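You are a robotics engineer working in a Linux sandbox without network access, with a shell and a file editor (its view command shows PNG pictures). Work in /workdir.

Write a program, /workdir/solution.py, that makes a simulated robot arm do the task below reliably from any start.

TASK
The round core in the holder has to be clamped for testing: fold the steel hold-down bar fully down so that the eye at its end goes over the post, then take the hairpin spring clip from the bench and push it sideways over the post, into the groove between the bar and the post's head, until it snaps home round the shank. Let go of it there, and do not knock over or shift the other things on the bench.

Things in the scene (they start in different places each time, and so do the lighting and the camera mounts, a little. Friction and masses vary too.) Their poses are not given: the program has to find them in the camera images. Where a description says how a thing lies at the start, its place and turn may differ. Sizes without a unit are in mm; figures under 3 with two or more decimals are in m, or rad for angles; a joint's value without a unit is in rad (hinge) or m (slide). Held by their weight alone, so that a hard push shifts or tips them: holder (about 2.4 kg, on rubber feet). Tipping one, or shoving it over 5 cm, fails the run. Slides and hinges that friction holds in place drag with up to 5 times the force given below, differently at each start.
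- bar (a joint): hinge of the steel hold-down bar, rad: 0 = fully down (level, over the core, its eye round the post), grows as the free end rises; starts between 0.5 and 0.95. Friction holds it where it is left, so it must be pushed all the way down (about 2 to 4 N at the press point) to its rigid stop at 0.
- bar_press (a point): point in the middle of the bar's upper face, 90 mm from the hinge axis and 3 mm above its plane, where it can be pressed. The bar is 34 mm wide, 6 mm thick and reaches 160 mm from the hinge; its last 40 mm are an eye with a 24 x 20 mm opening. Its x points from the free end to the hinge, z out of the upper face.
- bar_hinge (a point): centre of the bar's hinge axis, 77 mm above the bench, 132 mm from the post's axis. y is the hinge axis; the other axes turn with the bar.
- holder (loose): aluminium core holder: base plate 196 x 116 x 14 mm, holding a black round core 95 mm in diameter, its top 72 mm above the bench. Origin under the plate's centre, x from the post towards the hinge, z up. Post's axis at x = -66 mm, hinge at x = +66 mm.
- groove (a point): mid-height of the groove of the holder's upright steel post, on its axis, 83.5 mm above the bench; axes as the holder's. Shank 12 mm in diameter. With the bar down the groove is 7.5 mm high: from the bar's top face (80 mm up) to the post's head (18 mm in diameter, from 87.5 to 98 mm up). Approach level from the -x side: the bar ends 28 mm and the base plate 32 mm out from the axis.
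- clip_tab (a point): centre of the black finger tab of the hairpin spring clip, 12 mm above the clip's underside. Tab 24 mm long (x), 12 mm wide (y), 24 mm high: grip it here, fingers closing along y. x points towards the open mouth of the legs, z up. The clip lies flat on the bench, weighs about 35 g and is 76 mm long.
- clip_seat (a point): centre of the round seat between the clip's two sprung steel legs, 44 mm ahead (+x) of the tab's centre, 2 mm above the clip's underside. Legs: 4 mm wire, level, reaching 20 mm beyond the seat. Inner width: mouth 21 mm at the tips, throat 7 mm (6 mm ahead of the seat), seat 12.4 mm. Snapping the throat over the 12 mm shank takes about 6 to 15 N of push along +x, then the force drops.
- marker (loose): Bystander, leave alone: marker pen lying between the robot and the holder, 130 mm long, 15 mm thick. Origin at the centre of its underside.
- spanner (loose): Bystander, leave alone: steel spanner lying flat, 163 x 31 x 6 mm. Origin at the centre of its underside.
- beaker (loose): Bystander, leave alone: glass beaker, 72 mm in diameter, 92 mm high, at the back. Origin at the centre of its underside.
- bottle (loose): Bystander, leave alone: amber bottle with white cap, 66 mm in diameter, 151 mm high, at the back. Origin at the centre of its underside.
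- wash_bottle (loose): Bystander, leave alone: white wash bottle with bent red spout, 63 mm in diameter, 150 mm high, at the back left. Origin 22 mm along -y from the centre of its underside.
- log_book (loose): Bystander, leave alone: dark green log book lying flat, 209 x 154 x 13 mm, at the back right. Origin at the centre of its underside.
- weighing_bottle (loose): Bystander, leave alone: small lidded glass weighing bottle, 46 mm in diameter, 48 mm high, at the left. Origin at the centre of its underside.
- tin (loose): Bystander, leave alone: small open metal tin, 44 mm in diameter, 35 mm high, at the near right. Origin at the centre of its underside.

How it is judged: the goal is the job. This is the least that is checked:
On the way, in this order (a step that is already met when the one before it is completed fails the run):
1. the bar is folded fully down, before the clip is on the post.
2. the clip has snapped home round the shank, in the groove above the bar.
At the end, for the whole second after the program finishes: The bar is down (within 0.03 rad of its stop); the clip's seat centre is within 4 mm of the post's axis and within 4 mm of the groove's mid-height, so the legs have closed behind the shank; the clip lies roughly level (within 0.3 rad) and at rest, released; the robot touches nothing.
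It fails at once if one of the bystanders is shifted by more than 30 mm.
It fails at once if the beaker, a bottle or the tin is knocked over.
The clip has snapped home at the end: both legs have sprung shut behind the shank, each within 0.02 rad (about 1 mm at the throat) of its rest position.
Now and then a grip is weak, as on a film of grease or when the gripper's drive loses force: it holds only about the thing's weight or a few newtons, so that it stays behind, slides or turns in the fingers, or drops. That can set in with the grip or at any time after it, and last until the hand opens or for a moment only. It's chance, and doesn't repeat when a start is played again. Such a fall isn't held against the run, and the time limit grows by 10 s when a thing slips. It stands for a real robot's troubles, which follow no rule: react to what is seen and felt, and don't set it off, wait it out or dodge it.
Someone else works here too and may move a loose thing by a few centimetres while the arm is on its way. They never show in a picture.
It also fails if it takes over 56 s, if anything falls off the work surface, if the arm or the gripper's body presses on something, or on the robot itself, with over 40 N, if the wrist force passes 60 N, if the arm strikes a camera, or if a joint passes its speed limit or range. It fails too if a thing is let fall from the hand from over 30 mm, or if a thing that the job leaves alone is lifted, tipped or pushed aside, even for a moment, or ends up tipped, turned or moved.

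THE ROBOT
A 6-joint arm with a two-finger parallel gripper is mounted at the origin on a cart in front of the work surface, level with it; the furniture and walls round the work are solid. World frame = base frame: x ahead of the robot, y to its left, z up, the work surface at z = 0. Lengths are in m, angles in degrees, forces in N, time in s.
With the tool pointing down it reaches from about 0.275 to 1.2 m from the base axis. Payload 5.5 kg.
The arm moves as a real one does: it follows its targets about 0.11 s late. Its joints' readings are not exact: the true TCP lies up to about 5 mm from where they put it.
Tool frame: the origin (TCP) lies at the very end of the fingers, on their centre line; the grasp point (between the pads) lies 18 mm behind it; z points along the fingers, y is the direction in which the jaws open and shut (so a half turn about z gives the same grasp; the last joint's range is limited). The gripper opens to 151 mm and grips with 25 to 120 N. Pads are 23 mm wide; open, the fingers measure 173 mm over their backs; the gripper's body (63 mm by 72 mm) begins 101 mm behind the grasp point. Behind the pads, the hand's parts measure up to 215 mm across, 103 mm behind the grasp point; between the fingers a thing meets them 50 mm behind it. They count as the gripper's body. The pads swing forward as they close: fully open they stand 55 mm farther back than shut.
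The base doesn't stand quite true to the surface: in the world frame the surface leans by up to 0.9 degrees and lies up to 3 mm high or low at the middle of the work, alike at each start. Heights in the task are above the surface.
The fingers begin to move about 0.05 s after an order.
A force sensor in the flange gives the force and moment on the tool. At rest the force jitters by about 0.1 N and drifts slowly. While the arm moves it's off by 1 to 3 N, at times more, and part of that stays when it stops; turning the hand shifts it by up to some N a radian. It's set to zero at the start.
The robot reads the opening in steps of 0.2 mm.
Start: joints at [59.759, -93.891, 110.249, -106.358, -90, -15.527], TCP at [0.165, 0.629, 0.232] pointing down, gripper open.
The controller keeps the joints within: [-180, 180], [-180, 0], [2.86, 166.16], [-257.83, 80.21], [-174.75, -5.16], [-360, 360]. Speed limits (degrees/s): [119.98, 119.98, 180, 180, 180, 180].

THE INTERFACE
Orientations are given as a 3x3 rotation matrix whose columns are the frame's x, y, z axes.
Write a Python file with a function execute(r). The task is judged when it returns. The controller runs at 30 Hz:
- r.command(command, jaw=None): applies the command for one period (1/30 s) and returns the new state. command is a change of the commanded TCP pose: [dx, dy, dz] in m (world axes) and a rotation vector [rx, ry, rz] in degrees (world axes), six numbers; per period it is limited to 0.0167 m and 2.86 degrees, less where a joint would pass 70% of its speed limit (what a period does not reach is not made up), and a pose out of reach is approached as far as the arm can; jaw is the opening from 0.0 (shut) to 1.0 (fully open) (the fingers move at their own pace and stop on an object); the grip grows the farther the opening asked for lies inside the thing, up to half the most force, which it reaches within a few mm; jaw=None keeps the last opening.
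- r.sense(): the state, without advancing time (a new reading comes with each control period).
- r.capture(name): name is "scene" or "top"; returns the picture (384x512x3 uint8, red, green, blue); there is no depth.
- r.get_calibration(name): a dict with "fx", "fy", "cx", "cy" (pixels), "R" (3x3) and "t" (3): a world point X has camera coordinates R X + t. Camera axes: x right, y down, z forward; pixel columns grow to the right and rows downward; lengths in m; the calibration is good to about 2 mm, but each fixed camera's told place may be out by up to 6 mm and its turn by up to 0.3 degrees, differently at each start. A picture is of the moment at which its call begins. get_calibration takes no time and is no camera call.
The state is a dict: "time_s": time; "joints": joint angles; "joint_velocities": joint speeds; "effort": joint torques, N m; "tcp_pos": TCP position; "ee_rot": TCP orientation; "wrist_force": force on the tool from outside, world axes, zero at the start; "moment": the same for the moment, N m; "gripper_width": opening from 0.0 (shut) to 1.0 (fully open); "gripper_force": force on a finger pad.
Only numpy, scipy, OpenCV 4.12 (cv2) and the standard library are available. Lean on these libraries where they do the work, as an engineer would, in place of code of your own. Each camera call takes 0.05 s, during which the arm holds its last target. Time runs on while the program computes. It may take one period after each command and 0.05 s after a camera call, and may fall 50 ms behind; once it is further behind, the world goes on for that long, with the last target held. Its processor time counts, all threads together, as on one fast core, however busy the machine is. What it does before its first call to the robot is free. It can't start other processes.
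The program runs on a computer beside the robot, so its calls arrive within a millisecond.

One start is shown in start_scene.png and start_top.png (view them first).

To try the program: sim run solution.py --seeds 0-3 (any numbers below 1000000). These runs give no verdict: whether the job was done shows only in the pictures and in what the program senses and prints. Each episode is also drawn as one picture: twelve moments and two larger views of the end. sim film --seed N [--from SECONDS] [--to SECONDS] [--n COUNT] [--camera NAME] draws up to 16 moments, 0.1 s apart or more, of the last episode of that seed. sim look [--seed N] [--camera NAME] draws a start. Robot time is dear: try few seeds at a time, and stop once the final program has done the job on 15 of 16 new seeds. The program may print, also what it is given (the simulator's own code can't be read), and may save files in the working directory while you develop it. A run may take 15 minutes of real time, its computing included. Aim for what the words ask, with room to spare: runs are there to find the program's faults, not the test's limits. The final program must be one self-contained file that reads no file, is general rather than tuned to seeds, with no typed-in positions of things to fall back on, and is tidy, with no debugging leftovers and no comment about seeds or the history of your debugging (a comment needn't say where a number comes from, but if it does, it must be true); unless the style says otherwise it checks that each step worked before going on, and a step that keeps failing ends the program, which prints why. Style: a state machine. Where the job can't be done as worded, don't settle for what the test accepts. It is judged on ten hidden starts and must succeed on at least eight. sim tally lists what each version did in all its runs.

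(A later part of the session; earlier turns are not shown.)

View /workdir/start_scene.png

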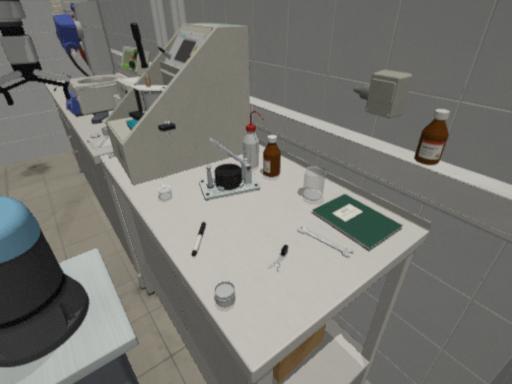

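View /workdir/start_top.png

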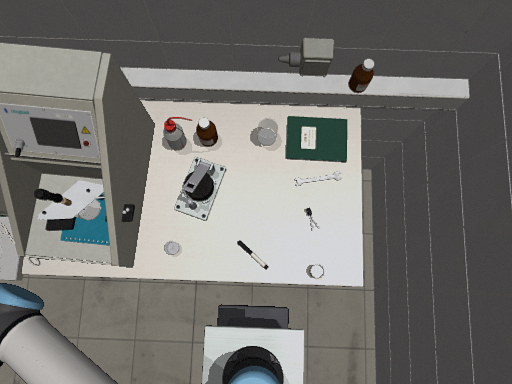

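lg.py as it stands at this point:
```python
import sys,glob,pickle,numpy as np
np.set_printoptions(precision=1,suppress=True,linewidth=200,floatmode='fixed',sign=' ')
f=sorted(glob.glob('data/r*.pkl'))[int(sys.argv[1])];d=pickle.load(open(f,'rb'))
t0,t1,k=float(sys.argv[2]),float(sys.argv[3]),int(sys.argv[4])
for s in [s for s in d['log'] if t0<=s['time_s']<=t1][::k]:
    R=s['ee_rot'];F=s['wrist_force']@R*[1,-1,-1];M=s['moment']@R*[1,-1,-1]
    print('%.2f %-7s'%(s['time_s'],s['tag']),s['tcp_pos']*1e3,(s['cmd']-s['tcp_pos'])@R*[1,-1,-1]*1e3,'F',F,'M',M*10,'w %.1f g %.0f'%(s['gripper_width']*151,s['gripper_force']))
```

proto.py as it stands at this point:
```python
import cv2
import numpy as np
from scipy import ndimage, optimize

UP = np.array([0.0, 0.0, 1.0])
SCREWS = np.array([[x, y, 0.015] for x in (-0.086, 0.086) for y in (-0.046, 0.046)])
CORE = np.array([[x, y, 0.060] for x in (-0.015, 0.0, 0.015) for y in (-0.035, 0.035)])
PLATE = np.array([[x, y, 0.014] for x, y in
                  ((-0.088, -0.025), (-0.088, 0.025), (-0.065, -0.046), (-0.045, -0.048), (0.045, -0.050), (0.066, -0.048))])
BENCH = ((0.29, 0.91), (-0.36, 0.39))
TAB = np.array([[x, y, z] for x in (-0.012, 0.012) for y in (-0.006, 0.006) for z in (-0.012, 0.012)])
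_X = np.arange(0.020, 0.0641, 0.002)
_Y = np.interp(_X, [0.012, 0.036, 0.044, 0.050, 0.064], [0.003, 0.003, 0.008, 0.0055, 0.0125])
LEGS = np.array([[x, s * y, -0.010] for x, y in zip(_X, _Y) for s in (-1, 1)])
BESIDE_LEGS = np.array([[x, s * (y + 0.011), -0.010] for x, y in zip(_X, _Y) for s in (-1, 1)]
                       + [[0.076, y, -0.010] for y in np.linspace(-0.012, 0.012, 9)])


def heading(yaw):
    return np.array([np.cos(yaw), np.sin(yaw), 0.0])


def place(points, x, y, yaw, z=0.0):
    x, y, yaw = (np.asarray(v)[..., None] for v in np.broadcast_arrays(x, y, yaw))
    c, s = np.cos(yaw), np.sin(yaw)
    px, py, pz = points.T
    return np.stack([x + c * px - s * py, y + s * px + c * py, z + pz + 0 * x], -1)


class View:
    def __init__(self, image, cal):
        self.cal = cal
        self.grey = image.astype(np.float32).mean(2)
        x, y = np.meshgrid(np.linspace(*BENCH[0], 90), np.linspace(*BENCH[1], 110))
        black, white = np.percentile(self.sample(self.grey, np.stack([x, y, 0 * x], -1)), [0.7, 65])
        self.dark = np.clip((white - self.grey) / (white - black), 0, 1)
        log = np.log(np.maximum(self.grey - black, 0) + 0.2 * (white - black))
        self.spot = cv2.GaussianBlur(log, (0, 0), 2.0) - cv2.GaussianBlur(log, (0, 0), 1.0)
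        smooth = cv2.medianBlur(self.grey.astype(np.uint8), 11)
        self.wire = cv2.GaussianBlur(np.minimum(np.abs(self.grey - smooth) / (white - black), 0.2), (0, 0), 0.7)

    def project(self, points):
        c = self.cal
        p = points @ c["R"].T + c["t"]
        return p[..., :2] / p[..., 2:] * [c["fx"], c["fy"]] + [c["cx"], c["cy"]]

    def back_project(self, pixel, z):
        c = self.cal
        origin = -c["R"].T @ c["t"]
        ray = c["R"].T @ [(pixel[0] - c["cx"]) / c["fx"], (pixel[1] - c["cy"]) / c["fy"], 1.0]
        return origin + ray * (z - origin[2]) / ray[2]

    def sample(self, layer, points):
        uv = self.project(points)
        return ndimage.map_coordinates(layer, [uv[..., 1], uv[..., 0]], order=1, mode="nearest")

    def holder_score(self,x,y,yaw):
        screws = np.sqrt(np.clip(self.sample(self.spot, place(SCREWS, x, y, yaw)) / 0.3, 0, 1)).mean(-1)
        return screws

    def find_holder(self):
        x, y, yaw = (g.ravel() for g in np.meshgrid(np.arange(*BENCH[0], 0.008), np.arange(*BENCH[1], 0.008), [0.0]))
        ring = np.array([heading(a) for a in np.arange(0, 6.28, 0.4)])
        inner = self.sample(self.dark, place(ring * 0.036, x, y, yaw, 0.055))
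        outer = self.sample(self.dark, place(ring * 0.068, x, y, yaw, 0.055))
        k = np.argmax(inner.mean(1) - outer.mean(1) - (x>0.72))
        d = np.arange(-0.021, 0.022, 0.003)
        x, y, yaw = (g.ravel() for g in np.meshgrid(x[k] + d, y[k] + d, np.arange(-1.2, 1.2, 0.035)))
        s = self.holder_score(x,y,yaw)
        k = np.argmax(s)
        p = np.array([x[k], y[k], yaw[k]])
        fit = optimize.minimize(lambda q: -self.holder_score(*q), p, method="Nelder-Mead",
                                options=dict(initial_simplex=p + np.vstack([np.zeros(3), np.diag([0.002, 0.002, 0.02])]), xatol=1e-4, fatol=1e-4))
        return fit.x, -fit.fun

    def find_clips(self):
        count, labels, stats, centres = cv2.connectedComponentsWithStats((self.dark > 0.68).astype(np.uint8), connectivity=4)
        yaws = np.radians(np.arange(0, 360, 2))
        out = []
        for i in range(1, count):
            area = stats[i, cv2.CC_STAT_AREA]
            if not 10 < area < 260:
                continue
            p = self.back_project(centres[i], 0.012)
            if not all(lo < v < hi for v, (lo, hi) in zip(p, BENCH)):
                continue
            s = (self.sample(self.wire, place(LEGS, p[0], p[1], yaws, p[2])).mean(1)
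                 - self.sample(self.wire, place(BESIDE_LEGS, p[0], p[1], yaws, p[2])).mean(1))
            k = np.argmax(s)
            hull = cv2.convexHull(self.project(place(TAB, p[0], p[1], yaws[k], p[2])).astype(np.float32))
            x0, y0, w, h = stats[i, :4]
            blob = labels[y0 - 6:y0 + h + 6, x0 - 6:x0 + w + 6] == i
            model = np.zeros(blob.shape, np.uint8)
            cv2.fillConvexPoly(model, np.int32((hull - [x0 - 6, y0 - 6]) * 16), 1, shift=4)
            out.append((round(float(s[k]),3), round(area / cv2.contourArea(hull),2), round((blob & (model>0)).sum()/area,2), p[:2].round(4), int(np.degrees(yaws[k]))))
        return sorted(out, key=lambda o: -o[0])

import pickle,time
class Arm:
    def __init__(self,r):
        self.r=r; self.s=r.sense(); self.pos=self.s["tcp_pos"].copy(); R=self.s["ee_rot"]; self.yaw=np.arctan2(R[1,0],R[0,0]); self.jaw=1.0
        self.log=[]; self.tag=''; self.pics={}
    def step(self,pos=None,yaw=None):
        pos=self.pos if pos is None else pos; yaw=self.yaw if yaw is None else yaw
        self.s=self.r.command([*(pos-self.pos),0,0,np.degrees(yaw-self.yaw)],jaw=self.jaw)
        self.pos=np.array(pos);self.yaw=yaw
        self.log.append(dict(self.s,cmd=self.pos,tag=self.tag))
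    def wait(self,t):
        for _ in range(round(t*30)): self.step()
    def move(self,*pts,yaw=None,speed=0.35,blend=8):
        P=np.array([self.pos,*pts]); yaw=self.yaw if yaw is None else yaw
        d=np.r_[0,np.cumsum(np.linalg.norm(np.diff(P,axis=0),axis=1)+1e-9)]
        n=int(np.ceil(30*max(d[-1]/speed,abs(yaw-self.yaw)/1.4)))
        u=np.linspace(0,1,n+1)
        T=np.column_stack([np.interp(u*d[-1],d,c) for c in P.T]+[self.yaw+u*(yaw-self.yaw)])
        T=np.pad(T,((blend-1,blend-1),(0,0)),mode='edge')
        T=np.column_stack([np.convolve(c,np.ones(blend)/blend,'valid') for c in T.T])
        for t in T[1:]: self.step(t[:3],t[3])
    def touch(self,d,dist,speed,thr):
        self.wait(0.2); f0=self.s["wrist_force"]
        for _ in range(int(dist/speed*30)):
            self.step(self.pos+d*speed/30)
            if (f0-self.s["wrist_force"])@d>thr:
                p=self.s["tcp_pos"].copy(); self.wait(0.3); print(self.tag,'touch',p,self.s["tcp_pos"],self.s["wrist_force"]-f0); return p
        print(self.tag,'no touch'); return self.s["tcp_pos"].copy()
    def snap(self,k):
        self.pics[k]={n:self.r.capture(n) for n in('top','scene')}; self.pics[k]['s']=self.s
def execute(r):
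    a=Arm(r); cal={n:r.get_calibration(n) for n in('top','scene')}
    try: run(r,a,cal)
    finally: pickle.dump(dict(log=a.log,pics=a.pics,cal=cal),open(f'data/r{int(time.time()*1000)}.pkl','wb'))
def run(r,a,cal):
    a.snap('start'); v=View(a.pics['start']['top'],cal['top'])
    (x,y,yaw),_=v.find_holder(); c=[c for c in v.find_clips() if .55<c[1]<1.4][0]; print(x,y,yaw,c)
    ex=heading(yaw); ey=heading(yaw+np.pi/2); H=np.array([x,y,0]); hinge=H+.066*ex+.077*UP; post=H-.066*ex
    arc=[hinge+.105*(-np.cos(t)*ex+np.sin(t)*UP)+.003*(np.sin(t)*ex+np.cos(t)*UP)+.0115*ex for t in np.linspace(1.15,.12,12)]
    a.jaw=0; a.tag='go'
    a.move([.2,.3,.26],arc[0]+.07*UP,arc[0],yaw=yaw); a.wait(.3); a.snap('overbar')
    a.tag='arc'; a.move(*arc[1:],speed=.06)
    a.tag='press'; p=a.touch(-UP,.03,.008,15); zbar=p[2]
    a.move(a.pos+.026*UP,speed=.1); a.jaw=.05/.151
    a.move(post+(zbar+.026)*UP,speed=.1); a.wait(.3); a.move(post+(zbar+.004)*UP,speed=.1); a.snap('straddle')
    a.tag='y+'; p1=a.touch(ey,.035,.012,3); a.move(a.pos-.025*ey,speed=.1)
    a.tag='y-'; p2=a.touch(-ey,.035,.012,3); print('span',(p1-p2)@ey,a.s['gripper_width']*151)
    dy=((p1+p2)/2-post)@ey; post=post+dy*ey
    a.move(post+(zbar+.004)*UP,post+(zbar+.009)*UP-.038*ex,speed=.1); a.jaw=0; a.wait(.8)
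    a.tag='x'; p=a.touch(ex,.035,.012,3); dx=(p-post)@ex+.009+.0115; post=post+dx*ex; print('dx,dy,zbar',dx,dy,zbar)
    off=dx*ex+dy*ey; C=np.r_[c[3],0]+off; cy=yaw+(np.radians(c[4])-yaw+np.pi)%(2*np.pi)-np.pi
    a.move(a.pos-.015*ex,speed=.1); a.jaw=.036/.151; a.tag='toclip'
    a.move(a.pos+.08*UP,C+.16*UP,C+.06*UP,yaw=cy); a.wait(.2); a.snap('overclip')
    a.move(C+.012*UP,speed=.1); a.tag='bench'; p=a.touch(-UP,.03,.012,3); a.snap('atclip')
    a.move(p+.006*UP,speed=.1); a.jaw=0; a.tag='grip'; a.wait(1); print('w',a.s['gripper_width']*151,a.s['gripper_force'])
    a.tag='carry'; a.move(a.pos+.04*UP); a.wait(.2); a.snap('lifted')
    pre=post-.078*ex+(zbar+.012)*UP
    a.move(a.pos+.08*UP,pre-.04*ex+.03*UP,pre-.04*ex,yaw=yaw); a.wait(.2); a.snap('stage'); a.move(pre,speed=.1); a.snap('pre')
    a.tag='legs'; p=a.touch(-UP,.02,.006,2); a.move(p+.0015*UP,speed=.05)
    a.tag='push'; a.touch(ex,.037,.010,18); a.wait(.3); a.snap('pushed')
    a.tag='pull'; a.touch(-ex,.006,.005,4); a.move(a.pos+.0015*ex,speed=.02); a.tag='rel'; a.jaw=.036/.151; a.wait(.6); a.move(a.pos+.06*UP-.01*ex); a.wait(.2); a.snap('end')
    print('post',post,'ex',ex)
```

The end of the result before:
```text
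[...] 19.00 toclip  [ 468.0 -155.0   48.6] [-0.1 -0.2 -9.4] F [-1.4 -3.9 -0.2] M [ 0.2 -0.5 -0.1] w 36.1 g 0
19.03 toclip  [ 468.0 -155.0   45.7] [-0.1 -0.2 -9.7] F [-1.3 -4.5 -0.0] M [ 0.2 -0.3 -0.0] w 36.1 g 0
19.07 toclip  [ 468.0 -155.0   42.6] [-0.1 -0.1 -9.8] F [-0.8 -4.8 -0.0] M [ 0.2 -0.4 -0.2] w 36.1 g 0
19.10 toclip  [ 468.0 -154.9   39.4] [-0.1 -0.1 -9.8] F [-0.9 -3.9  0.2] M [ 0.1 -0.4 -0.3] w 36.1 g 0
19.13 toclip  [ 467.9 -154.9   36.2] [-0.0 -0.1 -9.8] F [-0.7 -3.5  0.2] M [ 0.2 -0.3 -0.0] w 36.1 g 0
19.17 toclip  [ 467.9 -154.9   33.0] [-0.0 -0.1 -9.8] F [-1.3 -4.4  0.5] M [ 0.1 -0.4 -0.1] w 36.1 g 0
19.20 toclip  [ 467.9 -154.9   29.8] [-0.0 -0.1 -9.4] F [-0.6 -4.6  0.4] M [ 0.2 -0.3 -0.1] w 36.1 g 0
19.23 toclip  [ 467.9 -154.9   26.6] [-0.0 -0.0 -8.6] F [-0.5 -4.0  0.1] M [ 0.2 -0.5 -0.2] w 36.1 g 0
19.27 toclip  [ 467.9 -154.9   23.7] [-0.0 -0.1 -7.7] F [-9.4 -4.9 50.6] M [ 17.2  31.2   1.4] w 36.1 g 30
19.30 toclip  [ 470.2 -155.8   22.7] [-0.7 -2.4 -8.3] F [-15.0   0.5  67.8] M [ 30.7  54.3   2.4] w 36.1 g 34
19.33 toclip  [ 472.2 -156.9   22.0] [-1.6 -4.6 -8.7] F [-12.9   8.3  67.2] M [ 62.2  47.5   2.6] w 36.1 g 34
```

```bash
cd /workdir; python3 -c "
import glob,pickle,cv2,numpy as np
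o=[]
for f in sorted(glob.glob('data/r*.pkl')):
  d=pickle.load(open(f,'rb'))
  o.append(np.hstack([cv2.resize(d['pics'][k]['scene'][90:330,150:350,::-1],None,fx=2.3,fy=2.3,interpolation=cv2.INTER_CUBIC) for k in ('overbar','straddle','overclip')]+[cv2.resize(d['pics']['overclip']['top'][90:330,150:350,::-1],None,fx=2.3,fy=2.3,interpolation=cv2.INTER_CUBIC)]))
cv2.imwrite('z.png',np.vstack(o))"
```

View /workdir/z.png

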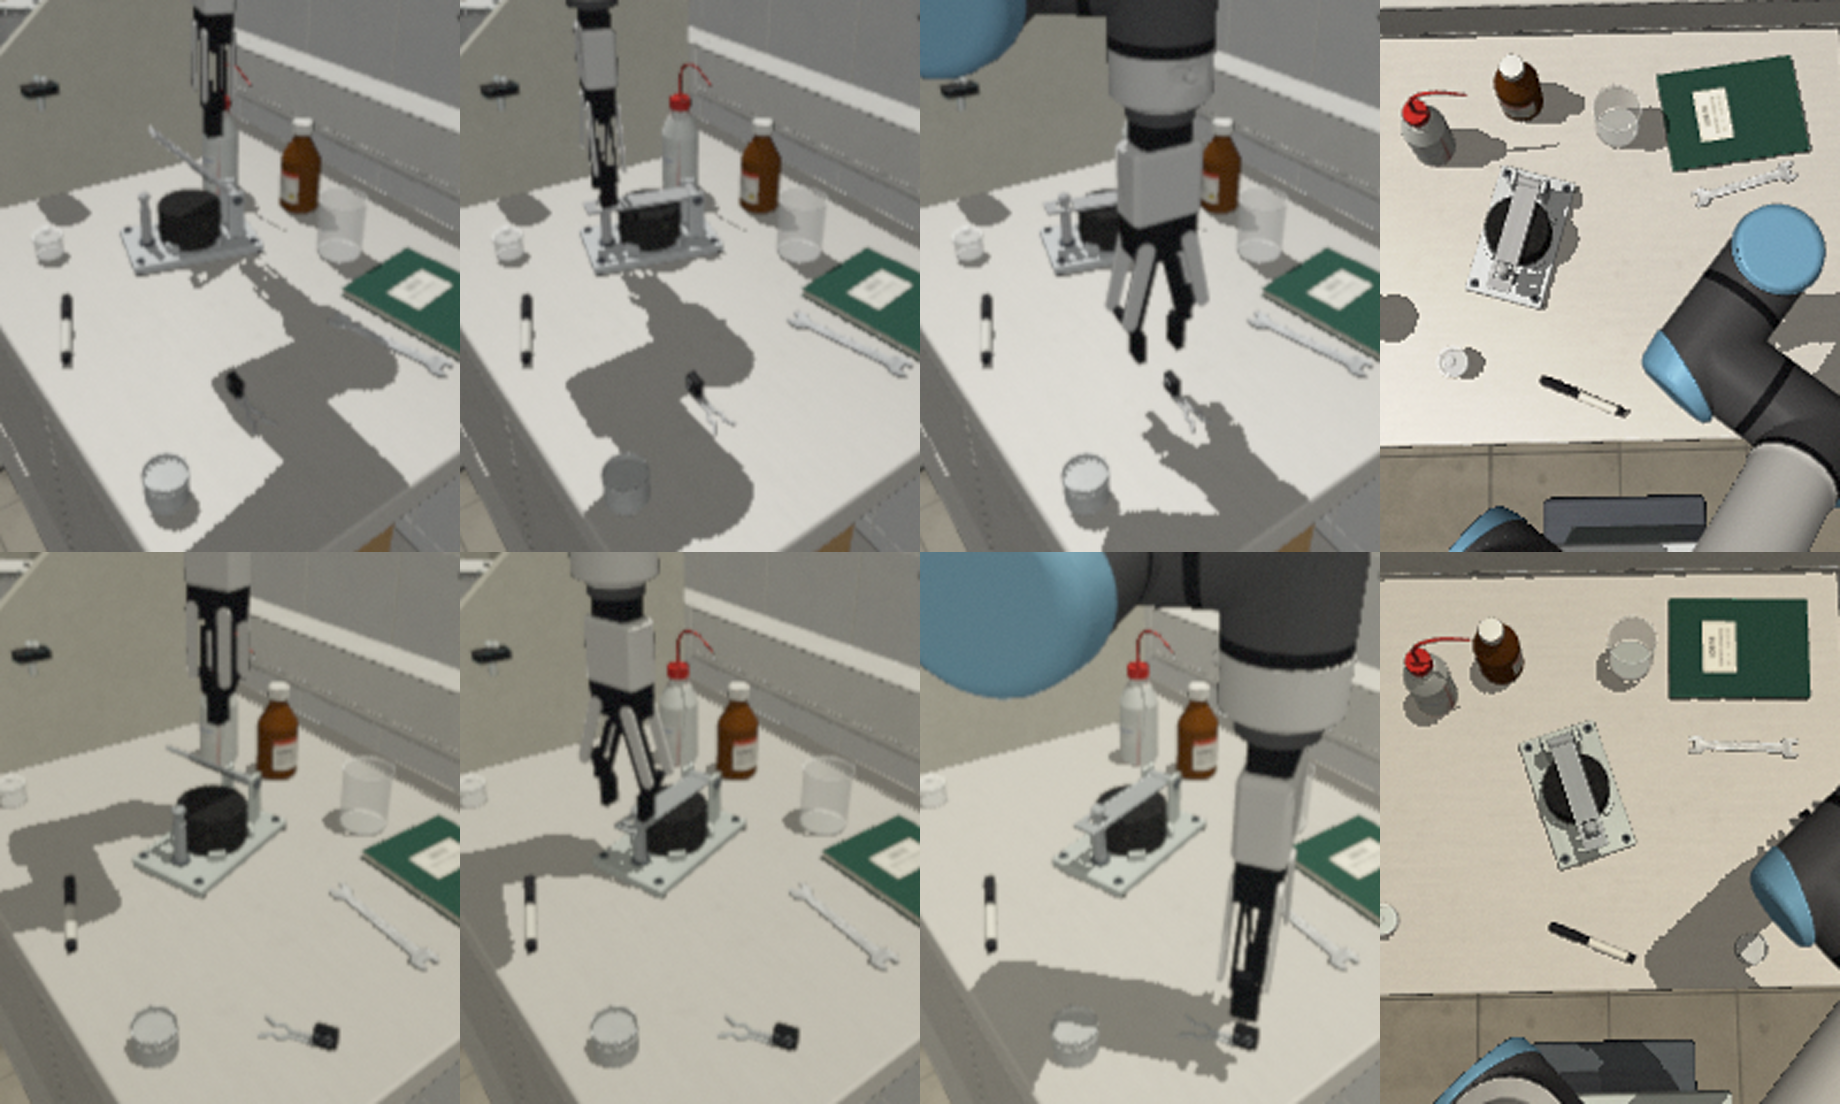

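```bash
cd /workdir; python3 - <<'E'
s=open('proto.py').read()
s=s.replace("""p=self.s["tcp_pos"].copy(); self.wait(0.3);""","""p=self.s["tcp_pos"].copy(); self.step(p-d*back); self.wait(0.2);""").replace("speed,thr):","speed,thr,back=.002):")
s=s.replace("a.touch(-UP,.03,.008,15)","a.touch(-UP,.03,.006,8)").replace("a.touch(-UP,.03,.012,3)","a.touch(-UP,.03,.006,2)").replace("C+.012*UP","C+.008*UP")
s=s.replace("a.touch(ex,.037,.010,18)","a.touch(ex,.038,.010,17,.001)").replace("a.touch(-ex,.006,.005,4)","a.touch(-ex,.006,.005,5,.001)")
open('proto.py','w').write(s)
E
sim run proto.py --seeds 1; python3 lg.py -1 20 21.5 2 | tail -12;  python3 lg.py -1 25 40 3
```

```text
seed 1: ran (35.57 s)
  peaks (forces smoothed over 0.04 s; joint_speed as a share of its limit): {'wrist_N': 16.97, 'joint_speed': 0.63}
  printed:
    0.5660000000000003 0.056000000000000376 0.3049999999999966 (0.142, np.float64(0.78), np.float64(1.0), array([ 0.4715, -0.2733]), 124)
    press touch [0.54165506 0.04787238 0.08334887] [0.54175571 0.04784911 0.08532706] [-5.84540169 -1.65764828 -4.90039347]
    y+ touch [0.50181402 0.04015674 0.0874156 ] [0.50238907 0.03834852 0.08742457] [ 0.13282572 -0.27645219 -0.08104203]
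    y- touch [0.51177381 0.00847355 0.08736891] [0.51119472 0.01028465 0.08736959] [ 0.2460173  -0.71691715 -0.29076721]
    span 0.03321176447968378 50.01224137931035
    x touch [0.491449   0.0194796  0.09233553] [0.48962549 0.01891984 0.09231759] [-0.89104582 -0.05760781  0.01680584]
    dx,dy,zbar 0.004422930153013293 -0.012443320117147367 0.08334886963072555
    bench touch [ 0.4794894  -0.28385425  0.00065992] [ 0.47956357 -0.28393282  0.00263162] [-0.2607827  -0.10411756  0.14067071]
    w 7.966551724137931 61.152687538415194
    legs touch [0.43663472 0.00220372 0.08800206] [0.43669515 0.00217855 0.08993665] [-0.01769278  0.0125177  -0.03617585]
    push no touch
    pull touch [0.47152063 0.01335402 0.08905712] [0.47160465 0.01348659 0.08864743] [ 1.03901084 -0.06556501  0.74510174]
    post [0.51100154 0.0256398  0.        ] ex [0.95384695 0.30029318 0.        ]
seed 1 drawn, picture: /workdir/pics/film_19_1.png
1 run
20.67 bench   [ 479.4 -283.8    1.3] [-0.1 -0.0  1.3] F [ 2.2 -4.4  0.3] M [-0.1 -0.4 -0.6] w 36.1 g 0
20.73 bench   [ 479.5 -283.9    2.3] [ 0.0  0.0  0.3] F [ 2.1 -4.3  0.8] M [ 0.2  0.1 -0.6] w 36.1 g 0
20.80 bench   [ 479.6 -283.9    2.6] [ 0.1  0.0  0.0] F [ 2.1 -4.2  0.3] M [ 0.1 -0.1 -0.6] w 36.1 g 0
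20.97 bench   [ 479.5 -283.9    2.7] [-0.0 -0.0  0.7] F [ 2.1 -4.4 -0.0] M [ 0.1  0.1 -0.6] w 36.1 g 0
21.03 bench   [ 479.4 -283.8    3.1] [-0.1 -0.0  1.3] F [ 2.3 -4.3 -0.3] M [ 0.2 -0.0 -0.6] w 36.1 g 0
21.10 bench   [ 479.5 -283.8    3.9] [-0.1 -0.0  1.5] F [ 2.0 -4.4 -0.1] M [ 0.0  0.1 -0.7] w 36.1 g 0
21.17 bench   [ 479.5 -283.8    4.9] [-0.0 -0.0  1.5] F [ 2.1 -4.6 -0.4] M [ 0.1  0.0 -0.7] w 36.1 g 0
21.23 grip    [ 479.5 -283.9    5.8] [-0.0 -0.0  0.8] F [ 2.4 -4.4 -0.2] M [-0.0 -0.0 -0.6] w 36.1 g 0
21.30 grip    [ 479.5 -283.9    6.5] [ 0.1  0.0  0.2] F [ 2.4 -4.6 -0.0] M [ 0.1  0.2 -0.7] w 29.7 g 0
21.37 grip    [ 479.5 -283.9    6.6] [ 0.1  0.0  0.0] F [ 2.4 -5.1 -0.0] M [-0.9 -0.3 -0.7] w 19.0 g 0
21.43 grip    [ 479.7 -284.0    6.9] [ 0.2  0.0 -0.2] F [ 6.1 -3.9 22.4] M [  3.0 -17.7  -0.5] w 9.3 g 45
21.50 grip    [ 480.0 -284.4    7.3] [ 0.7  0.1 -0.6] F [ 3.5 -4.3  9.3] M [-0.2 -4.0 -0.5] w 8.0 g 61
25.00 carry   [404.3  -7.9  95.3] [ 7.7 -0.0  0.0] F [-5.9  0.6 -0.5] M [-0.2  1.7 -0.2] w 8.0 g 61
25.10 carry   [411.7  -5.6  95.4] [ 9.2  0.0 -0.0] F [-5.3  0.7  0.1] M [-0.1  0.8 -0.1] w 8.0 g 61
25.20 carry   [420.3  -2.9  95.4] [ 9.1  0.0 -0.0] F [-5.5  0.9 -0.3] M [-0.1  0.4 -0.1] w 8.0 g 61
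25.30 carry   [428.3  -0.4  95.4] [ 6.4  0.0 -0.0] F [-5.0  1.1 -0.1] M [-0.3 -0.6 -0.1] w 8.0 g 61
25.40 carry   [ 433.8    1.3   95.3] [ 2.9  0.0  0.0] F [-5.4  1.0 -0.0] M [-0.2 -0.5 -0.1] w 8.0 g 61
25.60 legs    [ 436.5    2.2   95.3] [ 0.1 -0.0  0.0] F [-5.6  1.1 -0.4] M [-0.2  0.4 -0.1] w 8.0 g 61
25.70 legs    [ 436.6    2.2   95.3] [ 0.0 -0.0  0.0] F [-5.6  1.0 -0.4] M [-0.1  0.5 -0.2] w 8.0 g 61
25.80 legs    [ 436.6    2.2   95.2] [ 0.0 -0.0 -0.5] F [-5.7  1.1 -0.4] M [-0.3  0.5 -0.1] w 8.0 g 61
25.90 legs    [ 436.6    2.2   94.7] [ 0.0 -0.0 -0.6] F [-5.6  1.3 -0.4] M [-0.0  0.4 -0.1] w 8.0 g 61
26.00 legs    [ 436.6    2.2   94.1] [ 0.0 -0.0 -0.6] F [-5.6  1.0 -0.2] M [-0.2  0.5 -0.1] w 8.0 g 61
26.10 legs    [ 436.6    2.2   93.5] [ 0.0 -0.0 -0.6] F [-5.5  0.8 -0.4] M [-0.2  0.5 -0.1] w 8.0 g 61
26.20 legs    [ 436.6    2.2   92.9] [ 0.0 -0.0 -0.6] F [-5.6  1.2 -0.4] M [-0.2  0.6  0.0] w 8.0 g 61
26.30 legs    [ 436.6    2.2   92.3] [ 0.0 -0.0 -0.6] F [-5.6  0.9 -0.3] M [-0.2  0.5 -0.1] w 8.0 g 61
26.40 legs    [ 436.6    2.2   91.7] [ 0.0 -0.0 -0.6] F [-5.5  1.0 -0.4] M [-0.0  0.5 -0.1] w 8.0 g 61
26.50 legs    [ 436.6    2.2   91.1] [ 0.0 -0.0 -0.6] F [-5.6  1.0 -0.6] M [-0.2  0.6 -0.1] w 8.0 g 61
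26.60 legs    [ 436.6    2.2   90.5] [ 0.0 -0.0 -0.6] F [-5.6  1.1 -0.3] M [-0.1  0.6 -0.1] w 8.0 g 61
26.70 legs    [ 436.6    2.2   89.9] [ 0.0 -0.0 -0.6] F [-5.7  1.0 -0.0] M [-0.1  0.7 -0.2] w 8.0 g 61
26.80 legs    [ 436.6    2.2   89.3] [ 0.0 -0.0 -0.6] F [-5.9  0.8  0.2] M [-0.2  0.4 -0.2] w 8.0 g 61
26.90 legs    [ 436.6    2.2   88.7] [ 0.0 -0.0 -0.6] F [-5.6  1.2  0.3] M [-0.1  0.4 -0.2] w 8.0 g 61
27.00 legs    [ 436.6    2.2   88.2] [ 0.0 -0.0 -0.6] F [-5.8  1.0  1.1] M [-0.2  0.9 -0.1] w 8.0 g 61
27.10 legs    [ 436.6    2.2   88.0] [ 0.0 -0.0  2.0] F [-5.5  0.8  0.4] M [-0.6 -1.8 -0.1] w 8.0 g 61
27.20 legs    [ 436.6    2.2   89.6] [-0.0  0.0  0.4] F [-5.5  0.8  0.0] M [-0.1  0.4 -0.1] w 8.0 g 61
27.30 legs    [ 436.6    2.2   90.0] [-0.0  0.0 -0.0] F [-5.6  1.0 -0.6] M [-0.2  0.5 -0.2] w 8.0 g 61
27.40 legs    [ 436.6    2.2   89.9] [ 0.0 -0.0 -0.2] F [-5.5  1.1 -0.6] M [-0.1  0.6 -0.1] w 8.0 g 61
27.50 legs    [ 436.6    2.2   89.7] [ 0.0 -0.0 -0.2] F [-5.8  1.0 -0.5] M [-0.2  0.5 -0.0] w 8.0 g 61
27.60 push    [ 436.6    2.2   89.5] [ 0.0 -0.0 -0.0] F [-5.5  0.9 -0.5] M [-0.2  0.6 -0.2] w 8.0 g 61
27.70 push    [ 436.6    2.2   89.5] [ 0.0 -0.0  0.0] F [-5.6  0.9 -0.5] M [-0.2  0.6 -0.1] w 8.0 g 61
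27.80 push    [ 436.6    2.2   89.5] [ 0.7 -0.0  0.0] F [-5.9  1.0 -0.6] M [-0.2  0.8 -0.0] w 8.0 g 61
27.90 push    [ 437.3    2.4   89.5] [ 1.0 -0.0  0.0] F [-5.6  1.0 -0.7] M [-0.0  0.5 -0.2] w 8.0 g 61
28.00 push    [ 438.2    2.7   89.5] [ 1.0 -0.0  0.0] F [-5.7  0.9 -0.2] M [-0.0  0.6 -0.1] w 8.0 g 61
28.10 push    [ 439.1    3.0   89.5] [ 1.0 -0.0  0.0] F [-5.3  1.0 -0.2] M [-0.2  0.6 -0.0] w 8.0 g 61
28.20 push    [ 440.1    3.3   89.5] [ 1.1 -0.0  0.0] F [-5.5  1.2 -0.5] M [-0.1  0.7 -0.1] w 8.0 g 61
28.30 push    [ 441.0    3.6   89.5] [ 1.1 -0.0  0.0] F [-5.5  0.8 -0.5] M [-0.0  0.6 -0.1] w 8.0 g 61
28.40 push    [ 442.0    3.9   89.5] [ 1.1 -0.0  0.0] F [-5.5  0.6 -0.5] M [-0.1  0.6 -0.1] w 8.0 g 61
28.50 push    [ 442.9    4.2   89.5] [ 1.1 -0.0  0.0] F [-5.5  0.8 -0.1] M [-0.2  0.5 -0.1] w 8.0 g 61
28.60 push    [ 443.9    4.5   89.5] [ 1.1 -0.0  0.0] F [-5.7  0.6 -0.3] M [-0.2  0.5 -0.1] w 8.0 g 61
28.70 push    [ 444.8    4.8   89.5] [ 1.1 -0.0  0.0] F [-5.8  0.8 -0.8] M [-0.2  0.6 -0.1] w 8.0 g 61
28.80 push    [ 445.8    5.1   89.5] [ 1.0 -0.0  0.0] F [-5.7  1.1 -0.2] M [-0.3  0.5 -0.1] w 8.0 g 61
28.90 push    [ 446.7    5.4   89.5] [ 1.1 -0.0  0.0] F [-5.6  1.2 -0.5] M [-0.1  0.5 -0.1] w 8.0 g 61
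29.00 push    [ 447.7    5.7   89.5] [ 1.1 -0.0  0.0] F [-5.3  1.2 -0.1] M [-0.2  0.5 -0.2] w 8.0 g 61
29.10 push    [ 448.7    6.0   89.5] [ 1.1 -0.0  0.0] F [-5.5  1.2 -0.7] M [-0.2  0.6 -0.1] w 8.0 g 61
29.20 push    [ 449.6    6.3   89.5] [ 1.1 -0.0  0.0] F [-5.7  1.1 -0.3] M [-0.2  0.4 -0.1] w 8.0 g 61
29.30 push    [ 450.6    6.6   89.5] [ 1.1 -0.0  0.0] F [-6.0  1.2 -0.5] M [-0.1  0.5 -0.1] w 8.0 g 61
29.40 push    [ 451.5    6.9   89.5] [ 1.1 -0.0  0.0] F [-5.9  1.3 -0.5] M [-0.2  0.4 -0.1] w 8.0 g 61
29.50 push    [ 452.5    7.2   89.5] [ 1.1 -0.0  0.0] F [-5.8  1.2 -0.3] M [-0.2  0.4 -0.0] w 8.0 g 61
29.60 push    [ 453.4    7.5   89.5] [ 1.1 -0.0  0.0] F [-5.4  0.9 -0.2] M [-0.2  0.6  0.0] w 8.0 g 61
29.70 push    [ 454.4    7.8   89.5] [ 1.1 -0.0  0.0] F [-5.6  1.0 -0.5] M [-0.1  0.6 -0.2] w 8.0 g 61
29.80 push    [ 455.3    8.1   89.5] [ 1.1 -0.0  0.0] F [-6.0  0.9 -0.6] M [-0.2  0.5 -0.2] w 8.0 g 61
29.90 push    [ 456.3    8.4   89.5] [ 1.1 -0.0  0.0] F [-5.7  0.9 -0.6] M [-0.2  0.6 -0.1] w 8.0 g 61
30.00 push    [ 457.2    8.7   89.4] [ 1.1  0.0  0.1] F [-7.4  0.7 -0.4] M [-1.7  7.7 -0.2] w 8.0 g 61
30.10 push    [ 457.9    9.0   89.3] [ 1.3 -0.1  0.2] F [-9.2  0.8 -0.1] M [-1.6 12.9 -0.2] w 8.0 g 61
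30.20 push    [ 458.7    9.3   89.2] [ 1.5 -0.1  0.3] F [-10.0   0.8  -0.5] M [-1.7 17.1 -0.2] w 8.0 g 61
30.30 push    [ 459.6    9.6   89.2] [ 1.5 -0.1  0.3] F [-9.2  0.8 -0.5] M [-2.2 14.8 -0.2] w 8.0 g 61
30.40 push    [ 460.7    9.9   89.3] [ 1.4 -0.1  0.2] F [-8.6  1.1  0.0] M [-1.6 13.5  0.1] w 8.0 g 61
30.50 push    [ 461.7   10.2   89.3] [ 1.4 -0.1  0.2] F [-8.4  0.8 -0.3] M [-1.7 12.7 -0.2] w 8.0 g 61
30.60 push    [ 462.7   10.5   89.3] [ 1.3 -0.1  0.2] F [-7.2  0.8 -0.4] M [-1.7  7.9 -0.0] w 8.0 g 61
30.70 push    [ 463.8   10.8   89.4] [ 1.2 -0.0  0.1] F [-6.3  1.0 -0.5] M [-1.2  2.6 -0.1] w 8.0 g 61
30.80 push    [ 464.9   11.1   89.5] [ 1.0  0.0  0.0] F [-5.1  0.7  0.0] M [-0.9 -2.4 -0.2] w 8.0 g 61
30.90 push    [ 466.0   11.4   89.6] [ 0.9  0.0 -0.1] F [-4.2  0.7 -0.2] M [-0.6 -5.8 -0.1] w 8.0 g 61
31.00 push    [ 467.0   11.7   89.6] [ 0.8  0.0 -0.1] F [-3.9  0.7 -0.2] M [-0.4 -6.7 -0.2] w 8.0 g 61
31.10 push    [ 467.9   12.0   89.6] [ 0.9  0.0 -0.1] F [-4.3  0.8 -0.5] M [-0.5 -4.4 -0.2] w 8.0 g 61
31.20 push    [ 468.7   12.3   89.5] [ 1.0  0.0 -0.0] F [-7.1  1.0  0.1] M [-1.7  6.2 -0.3] w 8.0 g 61
31.30 push    [ 469.2   12.5   89.3] [ 1.5 -0.1  0.2] F [-12.1   0.3   0.7] M [-1.9 25.3 -0.2] w 8.0 g 61
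31.40 push    [ 469.6   12.8   89.0] [ 2.0 -0.2  0.5] F [-18.0   0.1   2.0] M [-3.3 47.3 -0.2] w 8.0 g 61
31.50 push    [ 470.5   13.1   88.9] [ 2.1 -0.2  0.6] F [-16.5   0.4   1.9] M [-2.2 41.1 -0.4] w 8.0 g 61
31.60 push    [ 471.4   13.4   88.9] [ 1.5 -0.2  0.6] F [-16.1   0.7   1.5] M [-1.5 40.0 -0.1] w 8.0 g 61
31.70 push    [ 471.8   13.5   88.9] [ 1.1 -0.2  0.6] F [-16.6   0.8   1.9] M [-1.6 41.2 -0.1] w 8.0 g 61
31.80 push    [ 471.8   13.5   88.9] [ 1.1 -0.2  0.6] F [-16.6   0.9   1.8] M [-1.6 41.7 -0.1] w 8.0 g 61
32.00 pull    [ 471.8   13.5   88.9] [ 1.1 -0.2  0.6] F [-16.5   0.8   1.8] M [-1.5 41.5 -0.1] w 8.0 g 61
32.10 pull    [ 471.8   13.5   88.9] [ 1.1 -0.2  0.6] F [-16.6   0.8   1.6] M [-1.6 41.7  0.0] w 8.0 g 61
32.20 pull    [ 471.8   13.5   88.9] [ 0.8 -0.2  0.6] F [-16.1   0.8   1.5] M [-1.5 39.9 -0.2] w 8.0 g 61
32.30 pull    [ 471.6   13.4   89.0] [ 0.4 -0.2  0.5] F [-12.8   0.5  -0.1] M [-2.6 27.2 -0.2] w 8.0 g 61
32.40 pull    [ 471.4   13.3   89.1] [ 1.1  0.0 -0.0] F [-10.4   0.6  -0.6] M [-2.4 18.3 -0.2] w 8.0 g 61
32.50 pull    [ 471.6   13.5   88.8] [ 0.9 -0.1  0.2] F [-14.4   0.6   1.7] M [-2.7 33.0 -0.1] w 8.0 g 61
32.60 pull    [ 471.6   13.5   88.6] [ 0.9 -0.1  0.4] F [-15.5   0.4   2.7] M [-2.8 36.9 -0.0] w 8.0 g 61
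32.70 pull    [ 471.6   13.5   88.6] [ 1.2 -0.1  0.4] F [-16.3   0.6   3.2] M [-2.4 39.7 -0.1] w 8.0 g 61
32.80 pull    [ 471.8   13.6   88.5] [ 1.6 -0.1  0.5] F [-17.8   0.6   3.7] M [-3.2 45.3  0.0] w 8.0 g 61
32.90 pull    [ 472.4   13.8   88.6] [ 1.5 -0.1  0.5] F [-16.8   0.7   3.3] M [-2.5 42.8 -0.3] w 8.0 g 61
33.00 rel     [ 472.8   13.9   88.6] [ 1.1 -0.1  0.5] F [-15.4   0.6   1.7] M [-2.4 37.5 -0.1] w 9.5 g 40
33.10 rel     [ 473.8   14.1   89.0] [ 0.1 -0.0  0.1] F [-6.0  1.1  0.2] M [-0.2  0.3 -0.1] w 24.8 g 0
33.20 rel     [ 473.9   14.1   89.1] [ 0.0 -0.0 -0.0] F [-6.0  0.9  0.2] M [-0.2  0.5 -0.1] w 35.8 g 0
33.30 rel     [ 473.9   14.1   89.1] [ 0.0 -0.0  0.0] F [-5.9  1.1  0.0] M [-0.1  0.5 -0.1] w 36.1 g 0
33.40 rel     [ 473.9   14.1   89.1] [ 0.0 -0.0 -0.0] F [-6.2  1.1  0.1] M [-0.1  0.4 -0.2] w 36.1 g 0
33.50 rel     [ 473.9   14.1   89.1] [ 0.0 -0.0 -0.0] F [-5.9  1.0  0.2] M [-0.1  0.5 -0.1] w 36.1 g 0
33.60 rel     [ 473.8   14.1   89.2] [-0.5 -0.0  3.6] F [-6.0  1.1 -0.9] M [-0.2  0.2 -0.2] w 36.1 g 0
33.70 rel     [ 472.7   14.0   93.8] [-1.9 -0.2 14.0] F [-4.7  2.0 -1.5] M [-0.1  0.0 -0.2] w 36.1 g 0
33.80 rel     [ 470.3   13.2  108.4] [-3.2 -0.2 21.9] F [-5.2  1.0 -2.0] M [-0.2  0.2 -0.1] w 36.1 g 0
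33.90 rel     [ 467.6   12.1  129.0] [-2.8  0.1 16.3] F [-6.0  0.7  1.2] M [-0.2  0.7 -0.1] w 36.1 g 0
34.00 rel     [ 465.8   11.2  143.9] [-1.4  0.3  5.1] F [-6.2 -0.0  2.0] M [-0.2  1.1 -0.2] w 36.1 g 0
34.10 rel     [ 464.9   11.0  148.7] [-0.5  0.3  0.3] F [-5.8  1.2  0.4] M [-0.2  0.7 -0.1] w 36.1 g 0
```

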